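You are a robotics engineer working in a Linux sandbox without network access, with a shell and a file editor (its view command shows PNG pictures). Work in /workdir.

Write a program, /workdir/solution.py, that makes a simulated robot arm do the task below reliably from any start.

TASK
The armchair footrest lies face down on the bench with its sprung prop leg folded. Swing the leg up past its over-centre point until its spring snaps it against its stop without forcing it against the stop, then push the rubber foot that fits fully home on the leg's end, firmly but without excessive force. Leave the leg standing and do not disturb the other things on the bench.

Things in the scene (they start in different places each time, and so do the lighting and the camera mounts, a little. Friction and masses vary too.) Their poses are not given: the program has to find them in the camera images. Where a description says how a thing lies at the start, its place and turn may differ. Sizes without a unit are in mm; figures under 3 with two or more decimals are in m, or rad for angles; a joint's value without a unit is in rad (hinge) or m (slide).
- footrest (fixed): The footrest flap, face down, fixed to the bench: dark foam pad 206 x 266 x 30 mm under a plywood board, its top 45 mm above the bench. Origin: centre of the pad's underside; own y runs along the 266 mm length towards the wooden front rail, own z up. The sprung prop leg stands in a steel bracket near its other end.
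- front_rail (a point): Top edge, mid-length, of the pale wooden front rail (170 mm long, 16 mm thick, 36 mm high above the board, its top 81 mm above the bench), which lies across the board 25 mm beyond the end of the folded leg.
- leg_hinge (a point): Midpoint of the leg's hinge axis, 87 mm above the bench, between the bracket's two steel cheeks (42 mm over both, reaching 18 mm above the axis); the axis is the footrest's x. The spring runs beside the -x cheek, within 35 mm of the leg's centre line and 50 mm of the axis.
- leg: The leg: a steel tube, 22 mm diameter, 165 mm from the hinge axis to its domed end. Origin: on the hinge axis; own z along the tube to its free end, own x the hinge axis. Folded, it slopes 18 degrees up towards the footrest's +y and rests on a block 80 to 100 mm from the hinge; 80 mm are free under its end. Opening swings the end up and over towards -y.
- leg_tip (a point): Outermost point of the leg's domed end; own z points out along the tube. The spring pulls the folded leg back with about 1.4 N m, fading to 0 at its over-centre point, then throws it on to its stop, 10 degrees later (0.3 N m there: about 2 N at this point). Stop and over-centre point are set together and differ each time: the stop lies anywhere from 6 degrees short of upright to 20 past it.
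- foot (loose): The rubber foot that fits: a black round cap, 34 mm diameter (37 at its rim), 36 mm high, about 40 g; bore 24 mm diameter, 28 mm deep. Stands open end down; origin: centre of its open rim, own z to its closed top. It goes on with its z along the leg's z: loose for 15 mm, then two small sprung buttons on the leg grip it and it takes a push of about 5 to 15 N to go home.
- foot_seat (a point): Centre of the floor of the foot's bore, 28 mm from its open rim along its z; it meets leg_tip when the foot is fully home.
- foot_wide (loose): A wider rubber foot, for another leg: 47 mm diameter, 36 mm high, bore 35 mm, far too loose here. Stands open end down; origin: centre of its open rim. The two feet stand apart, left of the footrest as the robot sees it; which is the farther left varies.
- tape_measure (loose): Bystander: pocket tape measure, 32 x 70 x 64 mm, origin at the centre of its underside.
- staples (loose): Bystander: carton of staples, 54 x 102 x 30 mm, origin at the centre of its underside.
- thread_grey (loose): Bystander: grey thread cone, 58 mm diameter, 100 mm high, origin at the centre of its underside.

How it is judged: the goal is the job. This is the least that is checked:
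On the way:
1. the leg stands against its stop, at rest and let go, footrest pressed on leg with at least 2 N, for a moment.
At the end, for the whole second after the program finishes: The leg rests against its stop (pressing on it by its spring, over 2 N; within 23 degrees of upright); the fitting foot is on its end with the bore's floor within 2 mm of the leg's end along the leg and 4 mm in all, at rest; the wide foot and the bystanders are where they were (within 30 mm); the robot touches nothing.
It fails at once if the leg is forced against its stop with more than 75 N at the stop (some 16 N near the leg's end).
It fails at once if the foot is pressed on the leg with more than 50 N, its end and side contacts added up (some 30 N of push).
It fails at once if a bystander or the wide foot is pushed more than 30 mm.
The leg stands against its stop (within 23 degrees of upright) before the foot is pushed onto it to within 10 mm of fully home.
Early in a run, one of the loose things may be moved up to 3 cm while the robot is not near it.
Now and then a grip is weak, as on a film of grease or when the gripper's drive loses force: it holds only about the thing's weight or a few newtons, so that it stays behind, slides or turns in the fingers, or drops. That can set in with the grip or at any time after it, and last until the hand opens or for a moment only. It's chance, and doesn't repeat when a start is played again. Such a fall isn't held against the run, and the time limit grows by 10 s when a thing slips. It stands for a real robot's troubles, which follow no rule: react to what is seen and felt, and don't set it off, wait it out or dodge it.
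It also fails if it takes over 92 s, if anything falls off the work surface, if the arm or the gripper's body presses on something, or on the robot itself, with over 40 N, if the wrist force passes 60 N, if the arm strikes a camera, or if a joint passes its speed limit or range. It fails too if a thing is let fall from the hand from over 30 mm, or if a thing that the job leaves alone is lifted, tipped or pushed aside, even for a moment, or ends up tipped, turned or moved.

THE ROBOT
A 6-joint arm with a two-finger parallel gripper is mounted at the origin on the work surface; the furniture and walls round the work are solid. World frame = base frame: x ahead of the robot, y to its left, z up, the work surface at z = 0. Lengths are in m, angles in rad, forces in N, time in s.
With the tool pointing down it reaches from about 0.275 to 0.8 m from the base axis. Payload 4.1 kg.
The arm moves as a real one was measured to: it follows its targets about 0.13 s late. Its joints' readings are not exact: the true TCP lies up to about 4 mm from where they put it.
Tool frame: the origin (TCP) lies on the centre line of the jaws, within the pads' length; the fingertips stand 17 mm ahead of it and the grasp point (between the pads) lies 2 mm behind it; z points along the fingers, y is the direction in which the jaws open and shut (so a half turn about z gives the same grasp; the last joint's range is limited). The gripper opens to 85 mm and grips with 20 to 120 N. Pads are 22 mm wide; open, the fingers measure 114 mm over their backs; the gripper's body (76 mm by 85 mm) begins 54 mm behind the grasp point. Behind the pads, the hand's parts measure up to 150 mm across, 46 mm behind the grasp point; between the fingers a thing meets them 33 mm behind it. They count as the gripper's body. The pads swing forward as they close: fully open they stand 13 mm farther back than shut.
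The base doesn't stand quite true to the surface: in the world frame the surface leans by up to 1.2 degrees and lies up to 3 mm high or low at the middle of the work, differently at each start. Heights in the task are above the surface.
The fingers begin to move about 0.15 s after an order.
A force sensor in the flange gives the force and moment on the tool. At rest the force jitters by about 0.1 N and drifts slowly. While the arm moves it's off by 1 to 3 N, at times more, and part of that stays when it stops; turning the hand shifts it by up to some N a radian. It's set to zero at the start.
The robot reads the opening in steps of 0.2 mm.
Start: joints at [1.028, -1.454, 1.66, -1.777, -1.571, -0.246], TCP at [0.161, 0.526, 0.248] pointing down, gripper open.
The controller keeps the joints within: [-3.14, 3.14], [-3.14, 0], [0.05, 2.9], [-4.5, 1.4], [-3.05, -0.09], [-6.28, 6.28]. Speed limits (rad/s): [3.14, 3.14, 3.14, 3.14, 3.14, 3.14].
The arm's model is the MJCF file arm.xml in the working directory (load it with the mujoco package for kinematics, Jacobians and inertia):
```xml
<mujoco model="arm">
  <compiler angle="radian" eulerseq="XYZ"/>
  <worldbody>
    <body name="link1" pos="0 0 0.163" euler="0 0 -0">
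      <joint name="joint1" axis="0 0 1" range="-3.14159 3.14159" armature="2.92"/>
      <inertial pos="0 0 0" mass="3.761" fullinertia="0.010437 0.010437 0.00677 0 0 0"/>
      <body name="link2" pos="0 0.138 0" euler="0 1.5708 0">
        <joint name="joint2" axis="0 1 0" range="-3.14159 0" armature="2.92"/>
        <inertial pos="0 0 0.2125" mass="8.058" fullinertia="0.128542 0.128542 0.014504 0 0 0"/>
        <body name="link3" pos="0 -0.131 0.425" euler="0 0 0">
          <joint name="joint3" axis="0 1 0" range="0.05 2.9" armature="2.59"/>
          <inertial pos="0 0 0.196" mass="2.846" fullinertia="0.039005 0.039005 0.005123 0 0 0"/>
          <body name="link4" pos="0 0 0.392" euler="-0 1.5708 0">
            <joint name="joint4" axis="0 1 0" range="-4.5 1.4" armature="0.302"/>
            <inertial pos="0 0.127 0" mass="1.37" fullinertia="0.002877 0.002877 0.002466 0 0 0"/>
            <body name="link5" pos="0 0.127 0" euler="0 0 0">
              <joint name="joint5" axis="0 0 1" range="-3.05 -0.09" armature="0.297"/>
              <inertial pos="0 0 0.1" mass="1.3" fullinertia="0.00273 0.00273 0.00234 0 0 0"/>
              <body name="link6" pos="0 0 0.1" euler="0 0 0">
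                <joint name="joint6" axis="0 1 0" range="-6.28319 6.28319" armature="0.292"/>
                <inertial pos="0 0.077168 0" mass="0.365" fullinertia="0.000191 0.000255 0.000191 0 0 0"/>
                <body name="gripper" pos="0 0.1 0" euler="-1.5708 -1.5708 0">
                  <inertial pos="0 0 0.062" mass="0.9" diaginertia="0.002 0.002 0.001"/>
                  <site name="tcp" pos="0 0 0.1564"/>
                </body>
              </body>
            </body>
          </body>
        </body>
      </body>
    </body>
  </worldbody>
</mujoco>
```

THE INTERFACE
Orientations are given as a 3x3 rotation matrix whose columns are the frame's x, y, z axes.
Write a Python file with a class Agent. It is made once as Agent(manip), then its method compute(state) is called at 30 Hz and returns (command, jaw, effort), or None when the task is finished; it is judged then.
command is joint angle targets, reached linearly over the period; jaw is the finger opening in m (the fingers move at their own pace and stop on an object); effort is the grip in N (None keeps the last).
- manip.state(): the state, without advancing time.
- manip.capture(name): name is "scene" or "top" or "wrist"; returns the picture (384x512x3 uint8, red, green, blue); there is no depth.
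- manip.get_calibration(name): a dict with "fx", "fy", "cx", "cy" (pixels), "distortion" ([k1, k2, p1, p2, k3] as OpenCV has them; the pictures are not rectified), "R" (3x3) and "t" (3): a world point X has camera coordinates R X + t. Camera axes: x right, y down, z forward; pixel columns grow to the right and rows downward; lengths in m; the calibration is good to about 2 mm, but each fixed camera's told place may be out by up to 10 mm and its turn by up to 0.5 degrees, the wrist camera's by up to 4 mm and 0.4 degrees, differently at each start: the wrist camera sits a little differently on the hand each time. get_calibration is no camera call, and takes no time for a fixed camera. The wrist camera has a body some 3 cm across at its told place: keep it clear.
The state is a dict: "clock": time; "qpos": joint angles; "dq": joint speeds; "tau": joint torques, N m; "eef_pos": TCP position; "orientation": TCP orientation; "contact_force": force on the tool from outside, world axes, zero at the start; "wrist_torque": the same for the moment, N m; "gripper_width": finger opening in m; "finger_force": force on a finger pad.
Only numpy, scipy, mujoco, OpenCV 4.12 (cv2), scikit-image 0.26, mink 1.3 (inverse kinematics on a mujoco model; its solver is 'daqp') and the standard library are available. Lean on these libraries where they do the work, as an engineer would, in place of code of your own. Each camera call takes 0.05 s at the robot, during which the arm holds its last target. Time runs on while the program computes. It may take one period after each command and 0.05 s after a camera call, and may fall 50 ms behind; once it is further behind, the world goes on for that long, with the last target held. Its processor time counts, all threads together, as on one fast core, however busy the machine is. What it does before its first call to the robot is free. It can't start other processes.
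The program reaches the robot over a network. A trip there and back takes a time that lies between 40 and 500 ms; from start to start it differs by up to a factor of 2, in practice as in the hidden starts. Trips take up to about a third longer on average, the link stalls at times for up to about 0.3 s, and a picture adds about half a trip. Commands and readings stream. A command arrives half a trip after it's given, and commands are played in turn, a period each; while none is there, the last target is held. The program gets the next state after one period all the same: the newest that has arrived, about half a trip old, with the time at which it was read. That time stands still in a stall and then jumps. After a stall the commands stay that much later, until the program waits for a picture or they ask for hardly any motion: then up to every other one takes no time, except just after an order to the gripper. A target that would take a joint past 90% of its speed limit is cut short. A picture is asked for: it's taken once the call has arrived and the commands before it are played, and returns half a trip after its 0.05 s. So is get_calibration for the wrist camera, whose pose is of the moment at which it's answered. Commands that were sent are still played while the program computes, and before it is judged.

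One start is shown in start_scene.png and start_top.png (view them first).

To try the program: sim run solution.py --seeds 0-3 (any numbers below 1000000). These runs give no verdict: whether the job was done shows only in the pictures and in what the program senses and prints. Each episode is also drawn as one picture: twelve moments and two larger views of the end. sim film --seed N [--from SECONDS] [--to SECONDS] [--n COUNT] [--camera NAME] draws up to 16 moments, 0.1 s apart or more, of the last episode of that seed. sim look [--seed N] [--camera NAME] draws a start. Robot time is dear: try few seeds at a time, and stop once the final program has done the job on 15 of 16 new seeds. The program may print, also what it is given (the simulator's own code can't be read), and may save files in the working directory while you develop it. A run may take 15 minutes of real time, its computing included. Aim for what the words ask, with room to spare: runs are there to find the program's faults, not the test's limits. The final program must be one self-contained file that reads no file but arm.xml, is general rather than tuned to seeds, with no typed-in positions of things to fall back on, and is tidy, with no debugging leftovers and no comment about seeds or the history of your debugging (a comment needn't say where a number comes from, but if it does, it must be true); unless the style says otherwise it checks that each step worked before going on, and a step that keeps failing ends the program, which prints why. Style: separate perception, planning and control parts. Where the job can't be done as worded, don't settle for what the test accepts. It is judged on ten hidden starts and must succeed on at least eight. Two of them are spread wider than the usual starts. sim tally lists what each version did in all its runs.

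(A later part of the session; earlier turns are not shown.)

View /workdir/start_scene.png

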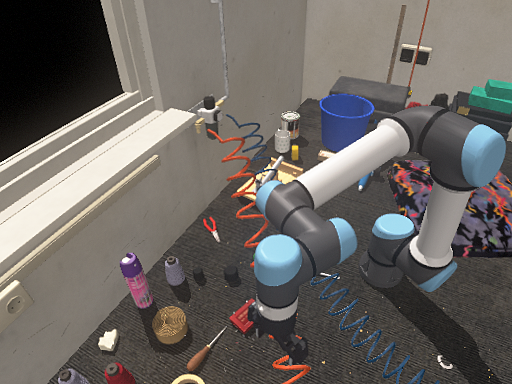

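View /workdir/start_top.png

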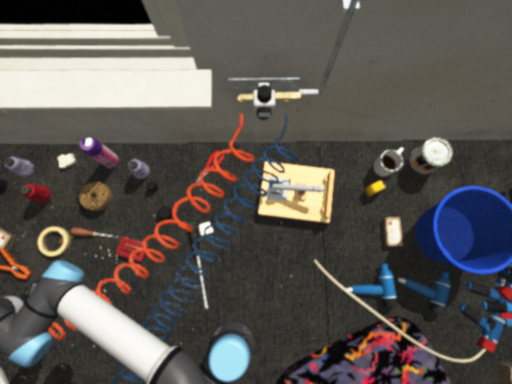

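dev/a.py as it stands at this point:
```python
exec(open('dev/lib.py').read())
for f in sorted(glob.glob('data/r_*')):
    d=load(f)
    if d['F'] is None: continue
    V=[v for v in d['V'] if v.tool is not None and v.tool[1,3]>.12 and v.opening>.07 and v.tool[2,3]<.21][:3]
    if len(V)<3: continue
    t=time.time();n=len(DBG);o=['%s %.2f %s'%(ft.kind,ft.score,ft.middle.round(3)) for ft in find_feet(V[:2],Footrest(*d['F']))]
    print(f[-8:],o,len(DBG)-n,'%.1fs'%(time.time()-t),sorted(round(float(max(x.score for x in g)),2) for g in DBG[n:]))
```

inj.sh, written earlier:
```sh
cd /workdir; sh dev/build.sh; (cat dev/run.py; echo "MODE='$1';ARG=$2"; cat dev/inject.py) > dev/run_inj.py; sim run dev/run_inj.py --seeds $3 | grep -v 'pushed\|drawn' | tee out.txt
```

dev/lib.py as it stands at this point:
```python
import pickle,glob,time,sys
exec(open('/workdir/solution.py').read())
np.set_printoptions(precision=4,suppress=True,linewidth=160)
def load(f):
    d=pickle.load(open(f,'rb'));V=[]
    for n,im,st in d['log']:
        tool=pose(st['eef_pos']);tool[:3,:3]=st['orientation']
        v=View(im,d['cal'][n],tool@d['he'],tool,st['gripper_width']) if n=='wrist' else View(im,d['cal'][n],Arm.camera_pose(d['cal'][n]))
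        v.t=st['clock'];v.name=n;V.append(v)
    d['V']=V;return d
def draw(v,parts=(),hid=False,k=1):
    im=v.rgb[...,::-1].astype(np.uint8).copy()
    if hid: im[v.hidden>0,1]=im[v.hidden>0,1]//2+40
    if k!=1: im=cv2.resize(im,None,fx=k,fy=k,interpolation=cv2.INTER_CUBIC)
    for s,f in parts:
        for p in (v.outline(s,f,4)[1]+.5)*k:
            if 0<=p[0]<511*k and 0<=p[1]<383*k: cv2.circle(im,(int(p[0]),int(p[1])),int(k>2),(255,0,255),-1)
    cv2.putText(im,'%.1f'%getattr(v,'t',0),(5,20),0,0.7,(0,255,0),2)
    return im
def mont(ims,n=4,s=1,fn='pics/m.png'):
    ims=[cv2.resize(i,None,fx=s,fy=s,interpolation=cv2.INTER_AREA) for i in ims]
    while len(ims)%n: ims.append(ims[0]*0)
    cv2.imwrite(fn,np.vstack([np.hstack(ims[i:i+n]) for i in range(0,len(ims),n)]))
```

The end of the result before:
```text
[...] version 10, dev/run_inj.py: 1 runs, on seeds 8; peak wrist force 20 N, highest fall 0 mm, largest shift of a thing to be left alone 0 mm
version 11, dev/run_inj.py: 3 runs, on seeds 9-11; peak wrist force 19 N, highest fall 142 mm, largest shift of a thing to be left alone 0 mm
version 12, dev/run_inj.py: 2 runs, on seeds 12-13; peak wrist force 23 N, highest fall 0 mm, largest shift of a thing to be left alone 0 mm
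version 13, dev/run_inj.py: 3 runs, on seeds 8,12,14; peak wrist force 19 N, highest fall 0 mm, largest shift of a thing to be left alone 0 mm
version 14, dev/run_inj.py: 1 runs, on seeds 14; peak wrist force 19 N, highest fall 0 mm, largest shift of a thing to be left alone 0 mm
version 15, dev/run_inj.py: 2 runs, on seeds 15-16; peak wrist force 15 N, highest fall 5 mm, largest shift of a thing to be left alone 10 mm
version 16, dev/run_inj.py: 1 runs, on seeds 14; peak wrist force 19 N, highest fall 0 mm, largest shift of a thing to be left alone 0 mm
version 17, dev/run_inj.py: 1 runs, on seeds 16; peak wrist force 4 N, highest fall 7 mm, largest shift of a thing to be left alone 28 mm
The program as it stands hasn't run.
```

```bash
cd /workdir; cat dev/inject.py dev/inj.sh; sim film --seed 16 --n 16 --camera top; ls -t *.png pics | head
```

```text

_A2=Agent
class Agent(_A2):
    def __init__(s,m):
        super().__init__(m); s.fired=None
        if MODE=='half':
            orig=s.arm.press
            def press(tool_at,depth):
                if s.fired: return (yield from orig(tool_at,depth))
                s.fired=1
                yield from s.arm.move(tool_at(ARG),0.005); yield from s.arm.wait(.4); return None
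            s.arm.press=press
    def compute(s,st):
        r=super().compute(st)
        if MODE=='drop' and r is not None:
            if s.fired is None and s.last_at is not None and s.arm.holds_foot and ARG(st['eef_pos']): s.fired=st['clock']; print('inject',st['clock'],st['eef_pos'])
            if s.fired is not None and st['clock']<s.fired+.3: r=(r[0],0.037,r[2])
        return r
    def stand_leg_up(s):
        if MODE!='invert': return (yield from super().stand_leg_up())
        s.footrest=spot_footrest(s.arm.look_fixed('top')); s.footrest.angle=90*DEG
        yield from s.arm.move(looking_down((.5,.1,.3)))
    def find_foot(s):
        foot,sur=yield from super().find_foot()
        if MODE=='invert':
            s.n=getattr(s,'n',0)+1; print('real',foot.kind,[round(float(f.score),2) for f in DBG[-1]])
            if s.n==1 or (foot.kind=='lying' and not getattr(s,'inv',0)): foot=Foot('inverted' if s.n==1 else 'lying',about(foot.middle,foot.frame,0,foot.frame[:3,1]*np.pi))
            elif foot.kind=='inverted': s.inv=1
            elif foot.kind=='upright': raise Failure('test over')
        return foot,sur
cd /workdir; sh dev/build.sh; (cat dev/run.py; echo "MODE='$1';ARG=$2"; cat dev/inject.py) > dev/run_inj.py; sim run dev/run_inj.py --seeds $3 | grep -v 'pushed\|drawn\|s  \[\]' | tee out.txt
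picture: /workdir/pics/part_2_16.png
start_scene.png
start_top.png

pics:
part_2_16.png
film_37_16.png
film_36_14.png
m.png
z.png
film_35_16.png
```

View /workdir/pics/part_2_16.png

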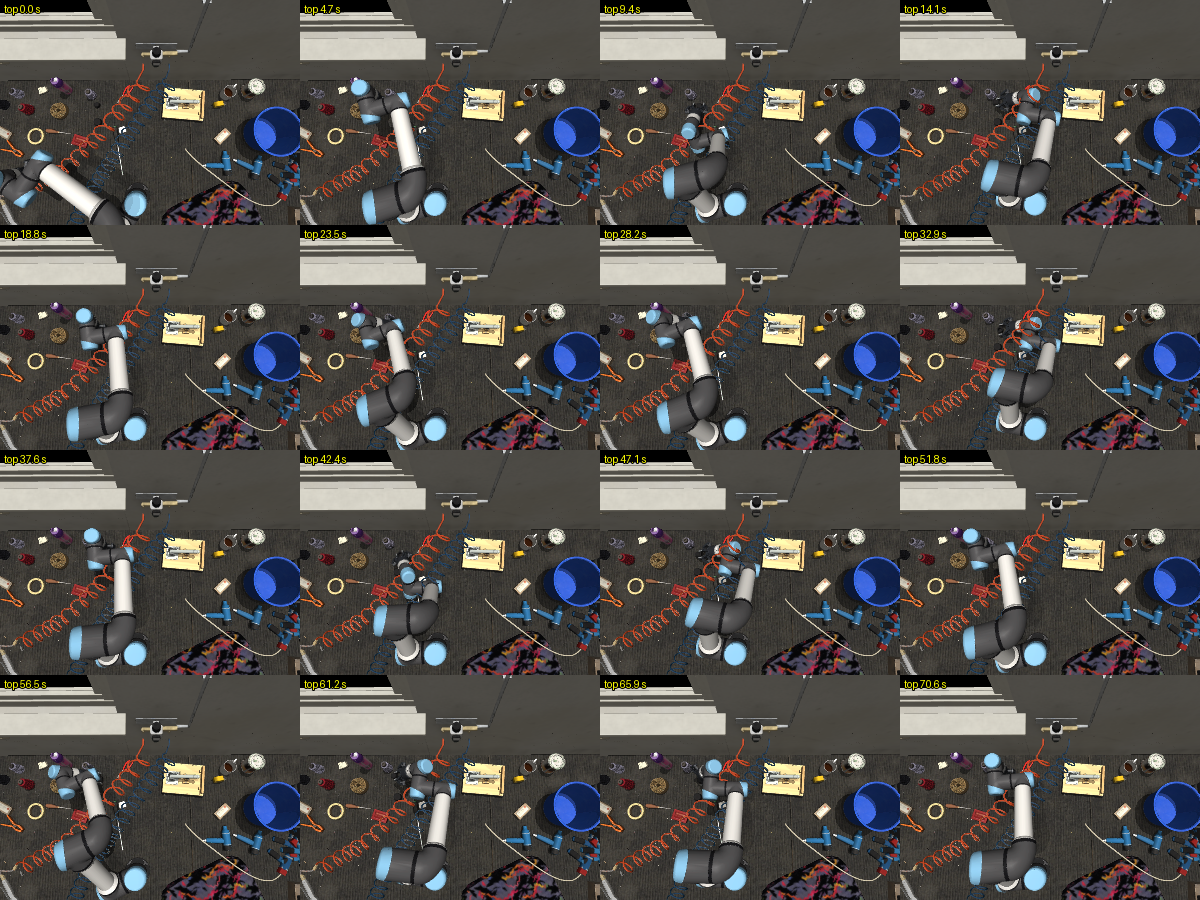

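```bash
cd /workdir; python3 - <<'EOF'
import cv2,numpy as np
im=cv2.imread('pics/part_2_16.png')
t=[im[r*225+60:r*225+170,c*300:c*300+150] for r in range(4) for c in range(4)]
t=[cv2.resize(np.clip(x*1.6,0,255).astype(np.uint8),None,fx=2.6,fy=2.6,interpolation=cv2.INTER_CUBIC) for x in t]
cv2.imwrite('pics/z.png',np.vstack([np.hstack(t[i*4:i*4+4]) for i in range(4)]))
EOF
ls -t data | head -5; cat dev/mont.py
```

View /workdir/pics/z.png

```text
r_17992229615_3411.pkl
r_17992228437_3376.pkl
r_17992224835_3213.pkl
r_17992224968_3215.pkl
r_17992223272_3183.pkl
exec(open('dev/lib.py').read())
d=load(sys.argv[1]);t0=float(sys.argv[2]) if len(sys.argv)>2 else 0;t1=float(sys.argv[3]) if len(sys.argv)>3 else 999
mont([draw(v) for v in d['V'] if t0<=v.t<=t1],4,.8)
```

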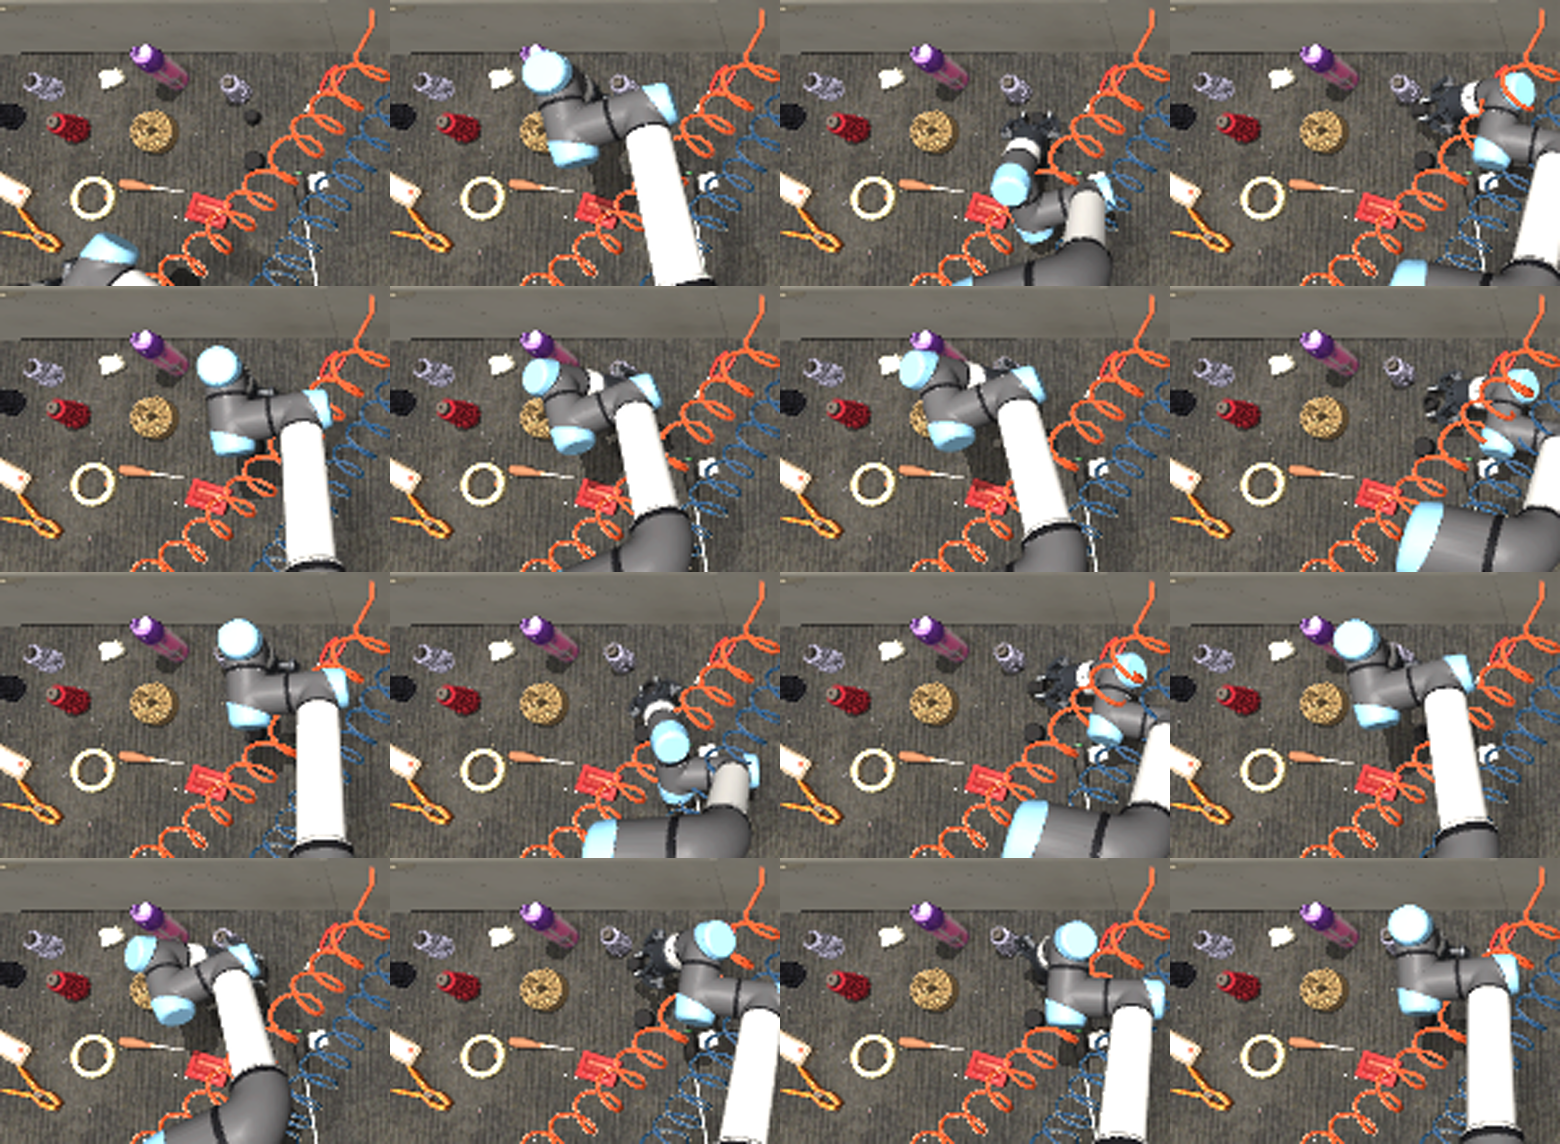

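```bash
cd /workdir; cat dev/lib.py; cat > /tmp/a.py <<'EOF'
exec(open('dev/lib.py').read())
d=load('data/r_17992229615_3411.pkl')
for m in d['msgs']: print(m)
V=d['V']
print([round(v.t,1) for v in V])
ims=[]
for v in V[:8]:
    ims+= [v.rgb.clip(0,255).astype(np.uint8), (np.dstack([v.clutter*255,v.hidden*120,v.hidden*120])).astype(np.uint8)]
cv2.imwrite('pics/m.png',cv2.resize(np.vstack([np.hstack(ims[i*4:i*4+4]) for i in range(4)])[...,::-1],None,fx=.75,fy=.75))
for st,tg,z,op in d['tr'][::12]:
    print('%.1f'%st['clock'],st['eef_pos'].round(3),st['orientation'][:,2].round(2),st['orientation'][:,1].round(2),'%.3f'%st['gripper_width'],(st['contact_force']-z).round(1))
EOF
python3 /tmp/a.py
```

View /workdir/pics/m.png

```text
import pickle,glob,time,sys
exec(open('/workdir/solution.py').read())
np.set_printoptions(precision=4,suppress=True,linewidth=160)
def load(f):
    d=pickle.load(open(f,'rb'));V=[]
    for n,im,st in d['log']:
        tool=pose(st['eef_pos']);tool[:3,:3]=st['orientation']
        v=View(im,d['cal'][n],tool@d['he'],tool,st['gripper_width']) if n=='wrist' else View(im,d['cal'][n],Arm.camera_pose(d['cal'][n]))
        v.t=st['clock'];v.name=n;V.append(v)
    d['V']=V;return d
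def draw(v,parts=(),hid=False,k=1):
    im=v.rgb[...,::-1].astype(np.uint8).copy()
    if hid: im[v.hidden>0,1]=im[v.hidden>0,1]//2+40
    if k!=1: im=cv2.resize(im,None,fx=k,fy=k,interpolation=cv2.INTER_CUBIC)
    for s,f in parts:
        for p in (v.outline(s,f,4)[1]+.5)*k:
            if 0<=p[0]<511*k and 0<=p[1]<383*k: cv2.circle(im,(int(p[0]),int(p[1])),int(k>2),(255,0,255),-1)
    cv2.putText(im,'%.1f'%getattr(v,'t',0),(5,20),0,0.7,(0,255,0),2)
    return im
def mont(ims,n=4,s=1,fn='pics/m.png'):
    ims=[cv2.resize(i,None,fx=s,fy=s,interpolation=cv2.INTER_AREA) for i in ims]
    while len(ims)%n: ims.append(ims[0]*0)
    cv2.imwrite(fn,np.vstack([np.hstack(ims[i:i+n]) for i in range(0,len(ims),n)]))
(6.0667, 'the foot is inverted at [0.555 0.242 0.021]')
(21.2833, 'the foot is lying at [0.557 0.243 0.018]')
(37.1417, 'the foot is inverted at [0.561 0.238 0.02 ]')
(53.2083, 'the foot is lying at [0.564 0.241 0.018]')
(68.925, 'giving up: test over')
[0.2, 3.7, 4.8, 6.1, 19.3, 20.2, 21.3, 35.2, 36.1, 37.1, 51.2, 52.2, 53.2, 66.9, 67.9, 68.9]
0.1 [0.161 0.526 0.248] [-0.  0. -1.] [ 0.96 -0.29 -0.  ] 0.085 [-0.1 -0.1 -0.1]
0.7 [0.168 0.517 0.249] [-0. -0. -1.] [ 0.97 -0.25 -0.  ] 0.085 [-0.7  0.7 -0.4]
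1.1 [0.221 0.452 0.257] [-0. -0. -1.] [ 1.    0.03 -0.  ] 0.085 [-0.2 -0.1  0.9]
1.4 [0.31  0.34  0.271] [ 0.  0. -1.] [0.87 0.5  0.  ] 0.085 [3.5 2.6 0.3]
1.9 [0.407 0.219 0.286] [ 0.  0. -1.] [0.5  0.87 0.  ] 0.085 [ 4.7  3.7 -0.1]
2.2 [0.477 0.129 0.296] [-0. -0. -1.] [ 0.13  0.99 -0.  ] 0.085 [5.8 6.5 0.7]
2.6 [0.502 0.104 0.301] [-0. -0. -1.] [ 0.  1. -0.] 0.085 [ 3.2  4.7 -0.4]
3.0 [0.534 0.167 0.267] [ 0.  0. -1.] [-0.  1.  0.] 0.085 [2.5 7.7 0.9]
3.4 [0.54  0.18  0.201] [-0. -0. -1.] [-0.  1. -0.] 0.085 [4.  6.3 0.2]
4.0 [0.54  0.195 0.2  ] [-0. -0. -1.] [ 0.  1. -0.] 0.085 [ 3.3  5.2 -0.7]
4.4 [0.54 0.3  0.2 ] [-0.  0. -1.] [-0.  1.  0.] 0.085 [ 3.9  7.7 -0.1]
5.2 [0.54 0.31 0.2 ] [ 0.  0. -1.] [-0.  1.  0.] 0.085 [3.7 6.2 0.8]
5.6 [0.544 0.256 0.14 ] [-0. -0. -1.] [ 0.  1. -0.] 0.085 [ 3.7  4.8 -1.3]
6.3 [0.545 0.242 0.125] [ 0. -0. -1.] [ 0.  1. -0.] 0.085 [ 4.5  6.8 -0.1]
6.7 [0.549 0.242 0.123] [ 0.21 -0.   -0.98] [-0.  1. -0.] 0.054 [3.7 6.4 1.2]
7.1 [0.555 0.242 0.119] [ 0.59 -0.   -0.8 ] [-0.  1. -0.] 0.054 [4.1 6.5 2.8]
7.5 [0.555 0.242 0.079] [ 0.64  0.   -0.77] [-0.  1.  0.] 0.054 [3.  4.3 2.9]
7.9 [0.555 0.242 0.06 ] [ 0.64 -0.   -0.77] [ 0.  1. -0.] 0.054 [5.1 6.  3.7]
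8.3 [0.555 0.242 0.058] [ 0.64  0.   -0.77] [-0.  1.  0.] 0.054 [-1.1  0.9  0.9]
8.7 [0.555 0.242 0.052] [ 0.64 -0.   -0.77] [-0.  1. -0.] 0.054 [-0.4  0.4  0.2]
9.1 [0.555 0.242 0.047] [ 0.64 -0.   -0.77] [0. 1. 0.] 0.054 [-0.8  1.   0.2]
9.5 [0.555 0.242 0.041] [ 0.64  0.   -0.77] [0. 1. 0.] 0.054 [-0.8  0.6  0.1]
9.9 [0.555 0.242 0.035] [ 0.64  0.   -0.77] [-0.  1.  0.] 0.054 [-0.3  0.2  0.9]
10.3 [0.555 0.242 0.032] [ 0.64 -0.   -0.77] [ 0.  1. -0.] 0.054 [-0.3  0.6 -0.4]
10.7 [0.555 0.242 0.032] [ 0.64  0.   -0.77] [-0.  1.  0.] 0.032 [-1.9  0.3  2.3]
11.1 [0.555 0.242 0.041] [ 0.64 -0.   -0.77] [ 0.  1. -0.] 0.032 [-0.5  0.5 -1.4]
11.5 [0.555 0.242 0.07 ] [ 0.64  0.   -0.77] [-0.  1.  0.] 0.032 [-0.1  0.9 -0.3]
11.9 [0.555 0.242 0.077] [ 0.64 -0.   -0.77] [ 0.  1. -0.] 0.032 [-0.   2.  -2.9]
12.3 [0.555 0.242 0.147] [ 0.64  0.   -0.77] [0. 1. 0.] 0.032 [-1.   0.4  0.8]
12.7 [0.555 0.24  0.149] [ 0.57  0.14 -0.81] [0.15 0.95 0.28] 0.032 [ 0.5 -1.6 -1.5]
13.1 [0.555 0.236 0.149] [ 0.34  0.47 -0.81] [0.64 0.52 0.57] 0.032 [-1.4 -2.7 -3.8]
13.5 [0.555 0.232 0.149] [ 0.09  0.71 -0.7 ] [0.97 0.09 0.22] 0.032 [-1.9 -2.3 -6.7]
13.9 [0.555 0.231 0.143] [ 0.    0.77 -0.64] [1. 0. 0.] 0.032 [-3.5 -3.4 -5.5]
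14.3 [0.555 0.231 0.06 ] [-0.    0.77 -0.64] [ 1. -0. -0.] 0.032 [-4.2 -2.2 -8.9]
14.7 [0.555 0.231 0.048] [-0.    0.77 -0.64] [ 1.  0. -0.] 0.032 [-0.1  0.1  0.1]
15.1 [0.555 0.231 0.045] [-0.    0.77 -0.64] [ 1.  0. -0.] 0.032 [ 0.  -0.2  0.2]
15.5 [0.555 0.231 0.04 ] [-0.    0.77 -0.64] [ 1.  0. -0.] 0.032 [ 0.4 -0.7  0.4]
15.9 [0.555 0.231 0.034] [-0.    0.77 -0.64] [ 1.  0. -0.] 0.032 [ 0.5 -0.6  0.3]
16.3 [0.555 0.231 0.029] [-0.    0.77 -0.64] [ 1.  0. -0.] 0.032 [ 0.9 -0.4 -0.4]
16.7 [0.555 0.231 0.028] [-0.    0.77 -0.64] [ 1. -0. -0.] 0.053 [ 0.9 -0.   0.5]
17.1 [0.555 0.231 0.03 ] [-0.    0.77 -0.64] [ 1. -0. -0.] 0.054 [ 0.1  0.2 -1.6]
17.5 [0.556 0.231 0.111] [ 0.    0.77 -0.64] [1. 0. 0.] 0.085 [0.7 0.1 1.9]
17.9 [0.554 0.232 0.12 ] [-0.    0.69 -0.72] [0.98 0.14 0.13] 0.085 [ 2.3 -2.2  1.9]
18.3 [0.549 0.237 0.122] [-0.    0.39 -0.92] [0.66 0.69 0.29] 0.085 [ 4.5 -0.3  3.4]
18.7 [0.546 0.241 0.124] [-0.    0.08 -1.  ] [0.14 0.99 0.08] 0.085 [3.3 1.6 2.5]
19.3 [0.545 0.242 0.125] [ 0.  0. -1.] [0. 1. 0.] 0.085 [3.1 2.9 3.3]
19.7 [0.559 0.27  0.125] [ 0.  0. -1.] [0. 1. 0.] 0.085 [4.2 1.7 2.5]
20.3 [0.57  0.292 0.125] [-0. -0. -1.] [-0.  1. -0.] 0.085 [4.4 3.  3.4]
20.7 [0.57  0.239 0.125] [-0.  0. -1.] [-0.  1.  0.] 0.085 [3.8 2.2 3.7]
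21.7 [0.57  0.192 0.125] [ 0. -0. -1.] [-0.  1. -0.] 0.085 [3.1 3.  3.4]
22.1 [0.569 0.195 0.125] [ 0.   -0.04 -1.  ] [ 0.11  0.99 -0.04] 0.060 [3.1 1.2 2.8]
22.5 [0.564 0.214 0.122] [ 0.01 -0.23 -0.97] [ 0.63  0.76 -0.17] 0.054 [ 2.2 -1.5  4. ]
22.9 [0.559 0.236 0.12 ] [ 0.02 -0.44 -0.9 ] [ 0.97  0.23 -0.09] 0.054 [ 2.8 -4.2  5.9]
23.3 [0.558 0.244 0.11 ] [ 0.02 -0.5  -0.87] [ 1.    0.05 -0.  ] 0.054 [ 1.  -5.5  8.8]
23.7 [0.557 0.243 0.057] [ 0.02 -0.5  -0.87] [ 1.    0.04 -0.  ] 0.054 [ 1.7 -4.2  6. ]
24.1 [0.557 0.243 0.056] [ 0.02 -0.5  -0.87] [1.   0.04 0.  ] 0.054 [-0.2 -0.3  0.6]
24.5 [0.557 0.243 0.051] [ 0.02 -0.5  -0.87] [1.   0.04 0.  ] 0.054 [-0.9 -0.3 -0.4]
24.9 [0.557 0.243 0.046] [ 0.02 -0.5  -0.87] [1.   0.04 0.  ] 0.054 [-1.  -0.  -0.1]
25.3 [0.557 0.243 0.04 ] [ 0.02 -0.5  -0.87] [1.   0.04 0.  ] 0.054 [-0.7 -0.6 -0.3]
25.7 [0.557 0.243 0.035] [ 0.02 -0.5  -0.87] [1.   0.04 0.  ] 0.054 [-0.9 -0.4 -0.4]
26.1 [0.557 0.243 0.029] [ 0.02 -0.5  -0.87] [ 1.    0.04 -0.  ] 0.054 [ 0.2 -0.6 -0.9]
26.5 [0.557 0.243 0.029] [ 0.02 -0.5  -0.87] [ 1.    0.04 -0.  ] 0.033 [-1.3  1.4  6.4]
26.9 [0.557 0.243 0.029] [ 0.02 -0.5  -0.87] [1.   0.04 0.  ] 0.032 [-0.8  0.3  1.3]
27.3 [0.557 0.243 0.047] [ 0.02 -0.5  -0.87] [ 1.    0.04 -0.  ] 0.032 [-0.8 -0.2 -2.2]
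27.7 [0.557 0.243 0.068] [ 0.02 -0.5  -0.87] [1.   0.04 0.  ] 0.032 [-0.6  0.  -2.2]
28.1 [0.557 0.243 0.094] [ 0.02 -0.5  -0.87] [ 1.    0.04 -0.  ] 0.032 [ 0.1  1.  -3.7]
28.5 [0.557 0.243 0.149] [ 0.02 -0.47 -0.88] [1.   0.04 0.  ] 0.032 [-1.6  1.  -0.9]
28.9 [0.557 0.24  0.148] [ 0.01 -0.03 -1.  ] [1.   0.03 0.01] 0.032 [-0.8  0.8 -3.8]
29.3 [0.556 0.235 0.148] [-0.    0.62 -0.79] [1.   0.01 0.  ] 0.032 [-0.6  3.1 -6.4]
29.7 [0.557 0.232 0.143] [ 0.    0.79 -0.62] [ 1. -0.  0.] 0.032 [-0.6  4.8 -5.3]
30.1 [0.557 0.232 0.063] [-0.    0.79 -0.62] [ 1.  0. -0.] 0.032 [-1.   4.8 -7.9]
30.5 [0.557 0.232 0.047] [-0.    0.79 -0.62] [ 1.  0. -0.] 0.032 [ 0.1  0.1 -0.2]
30.9 [0.557 0.232 0.045] [-0.    0.79 -0.62] [ 1.  0. -0.] 0.032 [ 0.7 -0.8  0.2]
31.3 [0.557 0.232 0.039] [-0.    0.79 -0.62] [ 1.  0. -0.] 0.032 [-0.   0.1  0.2]
31.7 [0.557 0.232 0.034] [-0.    0.79 -0.62] [ 1.  0. -0.] 0.032 [1.  1.3 0.4]
32.1 [0.557 0.232 0.028] [-0.    0.79 -0.62] [ 1.  0. -0.] 0.032 [0.3 0.6 0.3]
32.5 [0.557 0.232 0.027] [ 0.    0.79 -0.62] [ 1. -0.  0.] 0.050 [-0.1  0.1  0.6]
32.9 [0.557 0.232 0.027] [ 0.    0.79 -0.62] [1. 0. 0.] 0.054 [-0.   0.1  0.3]
33.3 [0.558 0.232 0.083] [-0.    0.79 -0.62] [ 1. -0. -0.] 0.085 [ 0.8  0.7 -1.2]
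33.7 [0.557 0.233 0.12 ] [-0.    0.76 -0.65] [1.   0.05 0.06] 0.085 [ 1.2 -0.   0.4]
34.1 [0.553 0.237 0.121] [-0.    0.53 -0.85] [0.82 0.49 0.3 ] 0.085 [ 2.2 -0.5  1.7]
34.5 [0.549 0.241 0.124] [-0.    0.17 -0.99] [0.29 0.94 0.16] 0.085 [4.3 1.7 3.2]
34.9 [0.547 0.244 0.125] [-0.  0. -1.] [0.01 1.   0.  ] 0.085 [2.5 3.3 3. ]
35.5 [0.551 0.251 0.125] [-0. -0. -1.] [ 0.  1. -0.] 0.085 [2.9 2.7 3.4]
35.9 [0.57  0.293 0.125] [-0. -0. -1.] [-0.  1. -0.] 0.085 [3.9 2.9 3.3]
36.5 [0.57  0.272 0.125] [-0.  0. -1.] [-0.  1.  0.] 0.085 [2.8 5.1 2. ]
36.9 [0.57  0.196 0.125] [ 0. -0. -1.] [ 0.  1. -0.] 0.085 [2.4 3.  2.2]
37.7 [0.57  0.194 0.125] [ 0.01  0.01 -1.  ] [-0.01  1.    0.01] 0.083 [3.5 3.6 3.9]
38.1 [0.569 0.204 0.123] [ 0.15  0.09 -0.99] [-0.13  0.99  0.07] 0.054 [3.8 4.5 4.4]
38.5 [0.564 0.23  0.119] [ 0.47  0.27 -0.84] [-0.43  0.9   0.05] 0.054 [2.5 4.9 5.6]
38.9 [0.562 0.238 0.1  ] [ 0.56  0.32 -0.77] [-0.5   0.87 -0.  ] 0.054 [1.5 6.  6.9]
39.3 [0.561 0.238 0.059] [ 0.56  0.32 -0.77] [-0.5   0.87  0.  ] 0.054 [1.9 6.5 7. ]
39.7 [0.561 0.238 0.058] [ 0.56  0.32 -0.77] [-0.5   0.87 -0.  ] 0.054 [-0.1 -0.2  0.1]
40.1 [0.561 0.238 0.053] [ 0.56  0.32 -0.77] [-0.5   0.87  0.  ] 0.054 [ 1.  -0.5  0.3]
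40.5 [0.561 0.238 0.049] [ 0.56  0.32 -0.77] [-0.5   0.87 -0.  ] 0.054 [ 0.6 -1.3 -0.2]
40.9 [0.561 0.238 0.043] [ 0.56  0.32 -0.77] [-0.5   0.87  0.  ] 0.054 [ 0.9 -0.3 -0.2]
41.3 [0.561 0.238 0.038] [ 0.56  0.32 -0.77] [-0.5   0.87 -0.  ] 0.054 [-0.5 -0.5  0.5]
41.7 [0.561 0.238 0.032] [ 0.56  0.32 -0.77] [-0.5   0.87 -0.  ] 0.054 [ 0.8 -0.  -0.1]
42.1 [0.561 0.238 0.031] [ 0.56  0.32 -0.77] [-0.5   0.87  0.  ] 0.049 [ 0.1 -0.5 -0.2]
42.5 [0.561 0.238 0.031] [ 0.56  0.32 -0.77] [-0.5   0.87 -0.  ] 0.033 [-1.7 -1.2  3.5]
42.9 [0.561 0.238 0.046] [ 0.56  0.32 -0.77] [-0.5   0.87  0.  ] 0.033 [ 0.3 -1.9  0.2]
43.3 [0.561 0.238 0.07 ] [ 0.56  0.32 -0.77] [-0.5   0.87 -0.  ] 0.033 [ 0.2 -0.3 -0.5]
43.7 [0.561 0.238 0.082] [ 0.56  0.32 -0.77] [-0.5   0.87  0.  ] 0.033 [ 0.2 -0.7 -1.9]
44.1 [0.561 0.238 0.149] [ 0.56  0.32 -0.77] [-0.5   0.87  0.01] 0.033 [-0.6 -0.4 -0.8]
44.5 [0.56  0.237 0.15 ] [ 0.47  0.42 -0.78] [-0.25  0.91  0.34] 0.033 [ 1.6 -1.7 -1.2]
44.9 [0.558 0.234 0.149] [ 0.28  0.6  -0.75] [0.45 0.61 0.65] 0.033 [ 0.2 -5.  -3.6]
45.3 [0.556 0.232 0.15 ] [ 0.08  0.73 -0.68] [0.95 0.15 0.27] 0.033 [-0.1 -6.1 -6.1]
45.7 [0.555 0.231 0.147] [ 0.    0.77 -0.64] [1.   0.   0.01] 0.033 [-1.2 -4.8 -6.8]
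46.1 [0.555 0.231 0.068] [-0.    0.77 -0.64] [ 1.  0. -0.] 0.033 [-1.  -5.6 -6.6]
46.5 [0.555 0.231 0.048] [-0.    0.77 -0.64] [ 1.  0. -0.] 0.033 [-1.5 -5.7 -7.1]
46.9 [0.555 0.231 0.046] [-0.    0.77 -0.64] [ 1.  0. -0.] 0.033 [0.  0.4 1.2]
47.3 [0.555 0.231 0.041] [-0.    0.77 -0.64] [ 1.  0. -0.] 0.033 [0.4 0.  0.4]
47.7 [0.555 0.231 0.035] [-0.    0.77 -0.64] [ 1.  0. -0.] 0.033 [ 0.2  0.1 -0.5]
48.1 [0.555 0.231 0.03 ] [-0.    0.77 -0.64] [ 1.  0. -0.] 0.033 [-0.2  0.2  0.7]
48.5 [0.555 0.231 0.028] [-0.    0.77 -0.64] [ 1.  0. -0.] 0.043 [ 0.1 -0.4  1.4]
48.9 [0.555 0.231 0.028] [-0.    0.77 -0.64] [ 1.  0. -0.] 0.054 [-0.  -0.2  1. ]
49.3 [0.555 0.231 0.093] [ 0.    0.77 -0.64] [1. 0. 0.] 0.085 [ 0.3 -0.4  0.4]
49.7 [0.554 0.232 0.12 ] [-0.    0.72 -0.69] [0.99 0.08 0.09] 0.085 [ 0.8  0.2 -0.1]
50.1 [0.55  0.236 0.122] [-0.    0.47 -0.88] [0.77 0.57 0.3 ] 0.085 [ 1.9 -0.6  2. ]
50.5 [0.546 0.24  0.124] [-0.    0.13 -0.99] [0.23 0.97 0.12] 0.085 [2.8 2.5 3.9]
50.9 [0.545 0.242 0.125] [-0.  0. -1.] [0. 1. 0.] 0.085 [2.7 2.8 3. ]
51.5 [0.551 0.254 0.125] [-0. -0. -1.] [ 0.  1. -0.] 0.085 [3.4 2.1 3.6]
51.9 [0.57  0.291 0.125] [-0.  0. -1.] [-0.  1.  0.] 0.085 [2.7 2.7 3.3]
52.5 [0.57  0.271 0.125] [-0.  0. -1.] [-0.  1.  0.] 0.085 [2.8 3.6 3. ]
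52.9 [0.57  0.194 0.125] [ 0. -0. -1.] [ 0.  1. -0.] 0.085 [3.1 2.4 2.9]
53.8 [0.57  0.192 0.125] [ 0.   -0.01 -1.  ] [ 0.02  1.   -0.01] 0.078 [2.9 2.  3.4]
54.2 [0.568 0.204 0.123] [ 0.01 -0.18 -0.98] [ 0.38  0.91 -0.16] 0.054 [ 3.1 -0.8  4. ]
54.6 [0.566 0.225 0.121] [ 0.03 -0.46 -0.89] [ 0.86  0.46 -0.21] 0.054 [ 2.2 -1.7  6.4]
55.0 [0.564 0.239 0.119] [ 0.04 -0.63 -0.78] [ 0.99  0.1  -0.03] 0.054 [ 0.5 -3.4  6.6]
55.4 [0.564 0.241 0.071] [ 0.04 -0.64 -0.77] [ 1.    0.07 -0.  ] 0.054 [ 0.7 -5.2  6. ]
55.8 [0.564 0.241 0.057] [ 0.04 -0.64 -0.77] [ 1.    0.07 -0.  ] 0.054 [-0.1  0.1  0.2]
56.2 [0.564 0.241 0.054] [ 0.04 -0.64 -0.77] [1.   0.07 0.  ] 0.054 [-1.  -0.3  0.4]
56.6 [0.564 0.241 0.049] [ 0.04 -0.64 -0.77] [1.   0.07 0.  ] 0.054 [-0.2 -0.4  0.3]
57.0 [0.564 0.241 0.043] [ 0.04 -0.64 -0.77] [1.   0.07 0.  ] 0.054 [ 0.3 -0.3  1.1]
57.4 [0.564 0.241 0.038] [ 0.04 -0.64 -0.77] [ 1.    0.07 -0.  ] 0.054 [-0.4 -0.9  0.2]
57.8 [0.564 0.241 0.032] [ 0.04 -0.64 -0.77] [1.   0.07 0.  ] 0.054 [-0.9 -0.8  0.8]
58.2 [0.564 0.241 0.029] [ 0.04 -0.64 -0.77] [ 1.    0.07 -0.  ] 0.054 [-0.5 -0.9  0.6]
58.6 [0.564 0.241 0.029] [ 0.04 -0.64 -0.77] [1.   0.07 0.  ] 0.033 [-0.5 -0.1  2.4]
59.0 [0.564 0.24  0.042] [ 0.04 -0.64 -0.77] [ 1.    0.07 -0.  ] 0.033 [-0.8 -0.4 -1.7]
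59.4 [0.565 0.241 0.068] [ 0.04 -0.64 -0.77] [1.   0.07 0.  ] 0.033 [-0.4 -0.5 -0.5]
59.8 [0.564 0.24  0.082] [ 0.04 -0.64 -0.77] [ 1.    0.07 -0.  ] 0.033 [-0.1 -0.5 -2.2]
60.2 [0.565 0.241 0.148] [ 0.05 -0.64 -0.77] [1.   0.07 0.  ] 0.033 [ 0.3 -0.1 -0.8]
60.6 [0.562 0.238 0.149] [ 0.04 -0.32 -0.95] [1.   0.05 0.02] 0.033 [ 0.2  0.2 -3.1]
61.0 [0.557 0.234 0.148] [ 0.01  0.4  -0.92] [1.   0.02 0.02] 0.033 [ 0.4  0.9 -6.3]
61.4 [0.555 0.231 0.149] [-0.    0.77 -0.64] [1. 0. 0.] 0.033 [-0.   3.3 -7.4]
61.8 [0.555 0.231 0.097] [ 0.    0.79 -0.62] [1. 0. 0.] 0.033 [-1.1  3.1 -6.1]
62.2 [0.555 0.231 0.048] [-0.    0.79 -0.62] [ 1. -0. -0.] 0.033 [-1.2  3.8 -6.8]
62.6 [0.555 0.231 0.047] [-0.    0.79 -0.62] [ 1.  0. -0.] 0.033 [0.3 0.4 0.4]
63.0 [0.555 0.231 0.042] [-0.    0.79 -0.62] [ 1.  0. -0.] 0.033 [ 0.7 -0.1 -0.3]
63.4 [0.555 0.231 0.036] [-0.    0.79 -0.62] [ 1.  0. -0.] 0.033 [ 0.4 -0.  -0.7]
63.8 [0.555 0.231 0.031] [-0.    0.79 -0.62] [ 1.  0. -0.] 0.033 [ 1.1  0.3 -0.5]
64.2 [0.555 0.231 0.028] [-0.    0.79 -0.62] [ 1.  0. -0.] 0.033 [ 0.4  0.  -0.5]
64.6 [0.555 0.231 0.028] [-0.    0.79 -0.62] [1. 0. 0.] 0.054 [0.4 0.3 0.2]
65.0 [0.555 0.231 0.074] [-0.    0.79 -0.62] [ 1. -0. -0.] 0.084 [-0.2 -0.2  0.1]
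65.4 [0.555 0.231 0.12 ] [-0.    0.77 -0.64] [1.   0.04 0.04] 0.085 [ 1.3 -0.5 -0.6]
65.8 [0.551 0.235 0.121] [-0.    0.56 -0.83] [0.85 0.44 0.29] 0.085 [ 4.1 -1.2  1. ]
66.2 [0.547 0.24  0.123] [-0.    0.2  -0.98] [0.33 0.92 0.18] 0.085 [4.3 1.1 2.7]
66.6 [0.545 0.242 0.125] [-0.    0.01 -1.  ] [0.01 1.   0.01] 0.085 [3.3 2.5 3.3]
67.2 [0.547 0.245 0.125] [-0. -0. -1.] [ 0.  1. -0.] 0.085 [ 3.4 -0.2  2.7]
67.6 [0.569 0.291 0.125] [-0.  0. -1.] [-0.  1.  0.] 0.085 [4.1 3.1 3.4]
68.2 [0.57  0.277 0.125] [-0.  0. -1.] [-0.  1.  0.] 0.085 [3.1 3.2 2.8]
68.6 [0.57  0.195 0.125] [ 0. -0. -1.] [ 0.  1. -0.] 0.085 [4.1 1.6 2.4]
```

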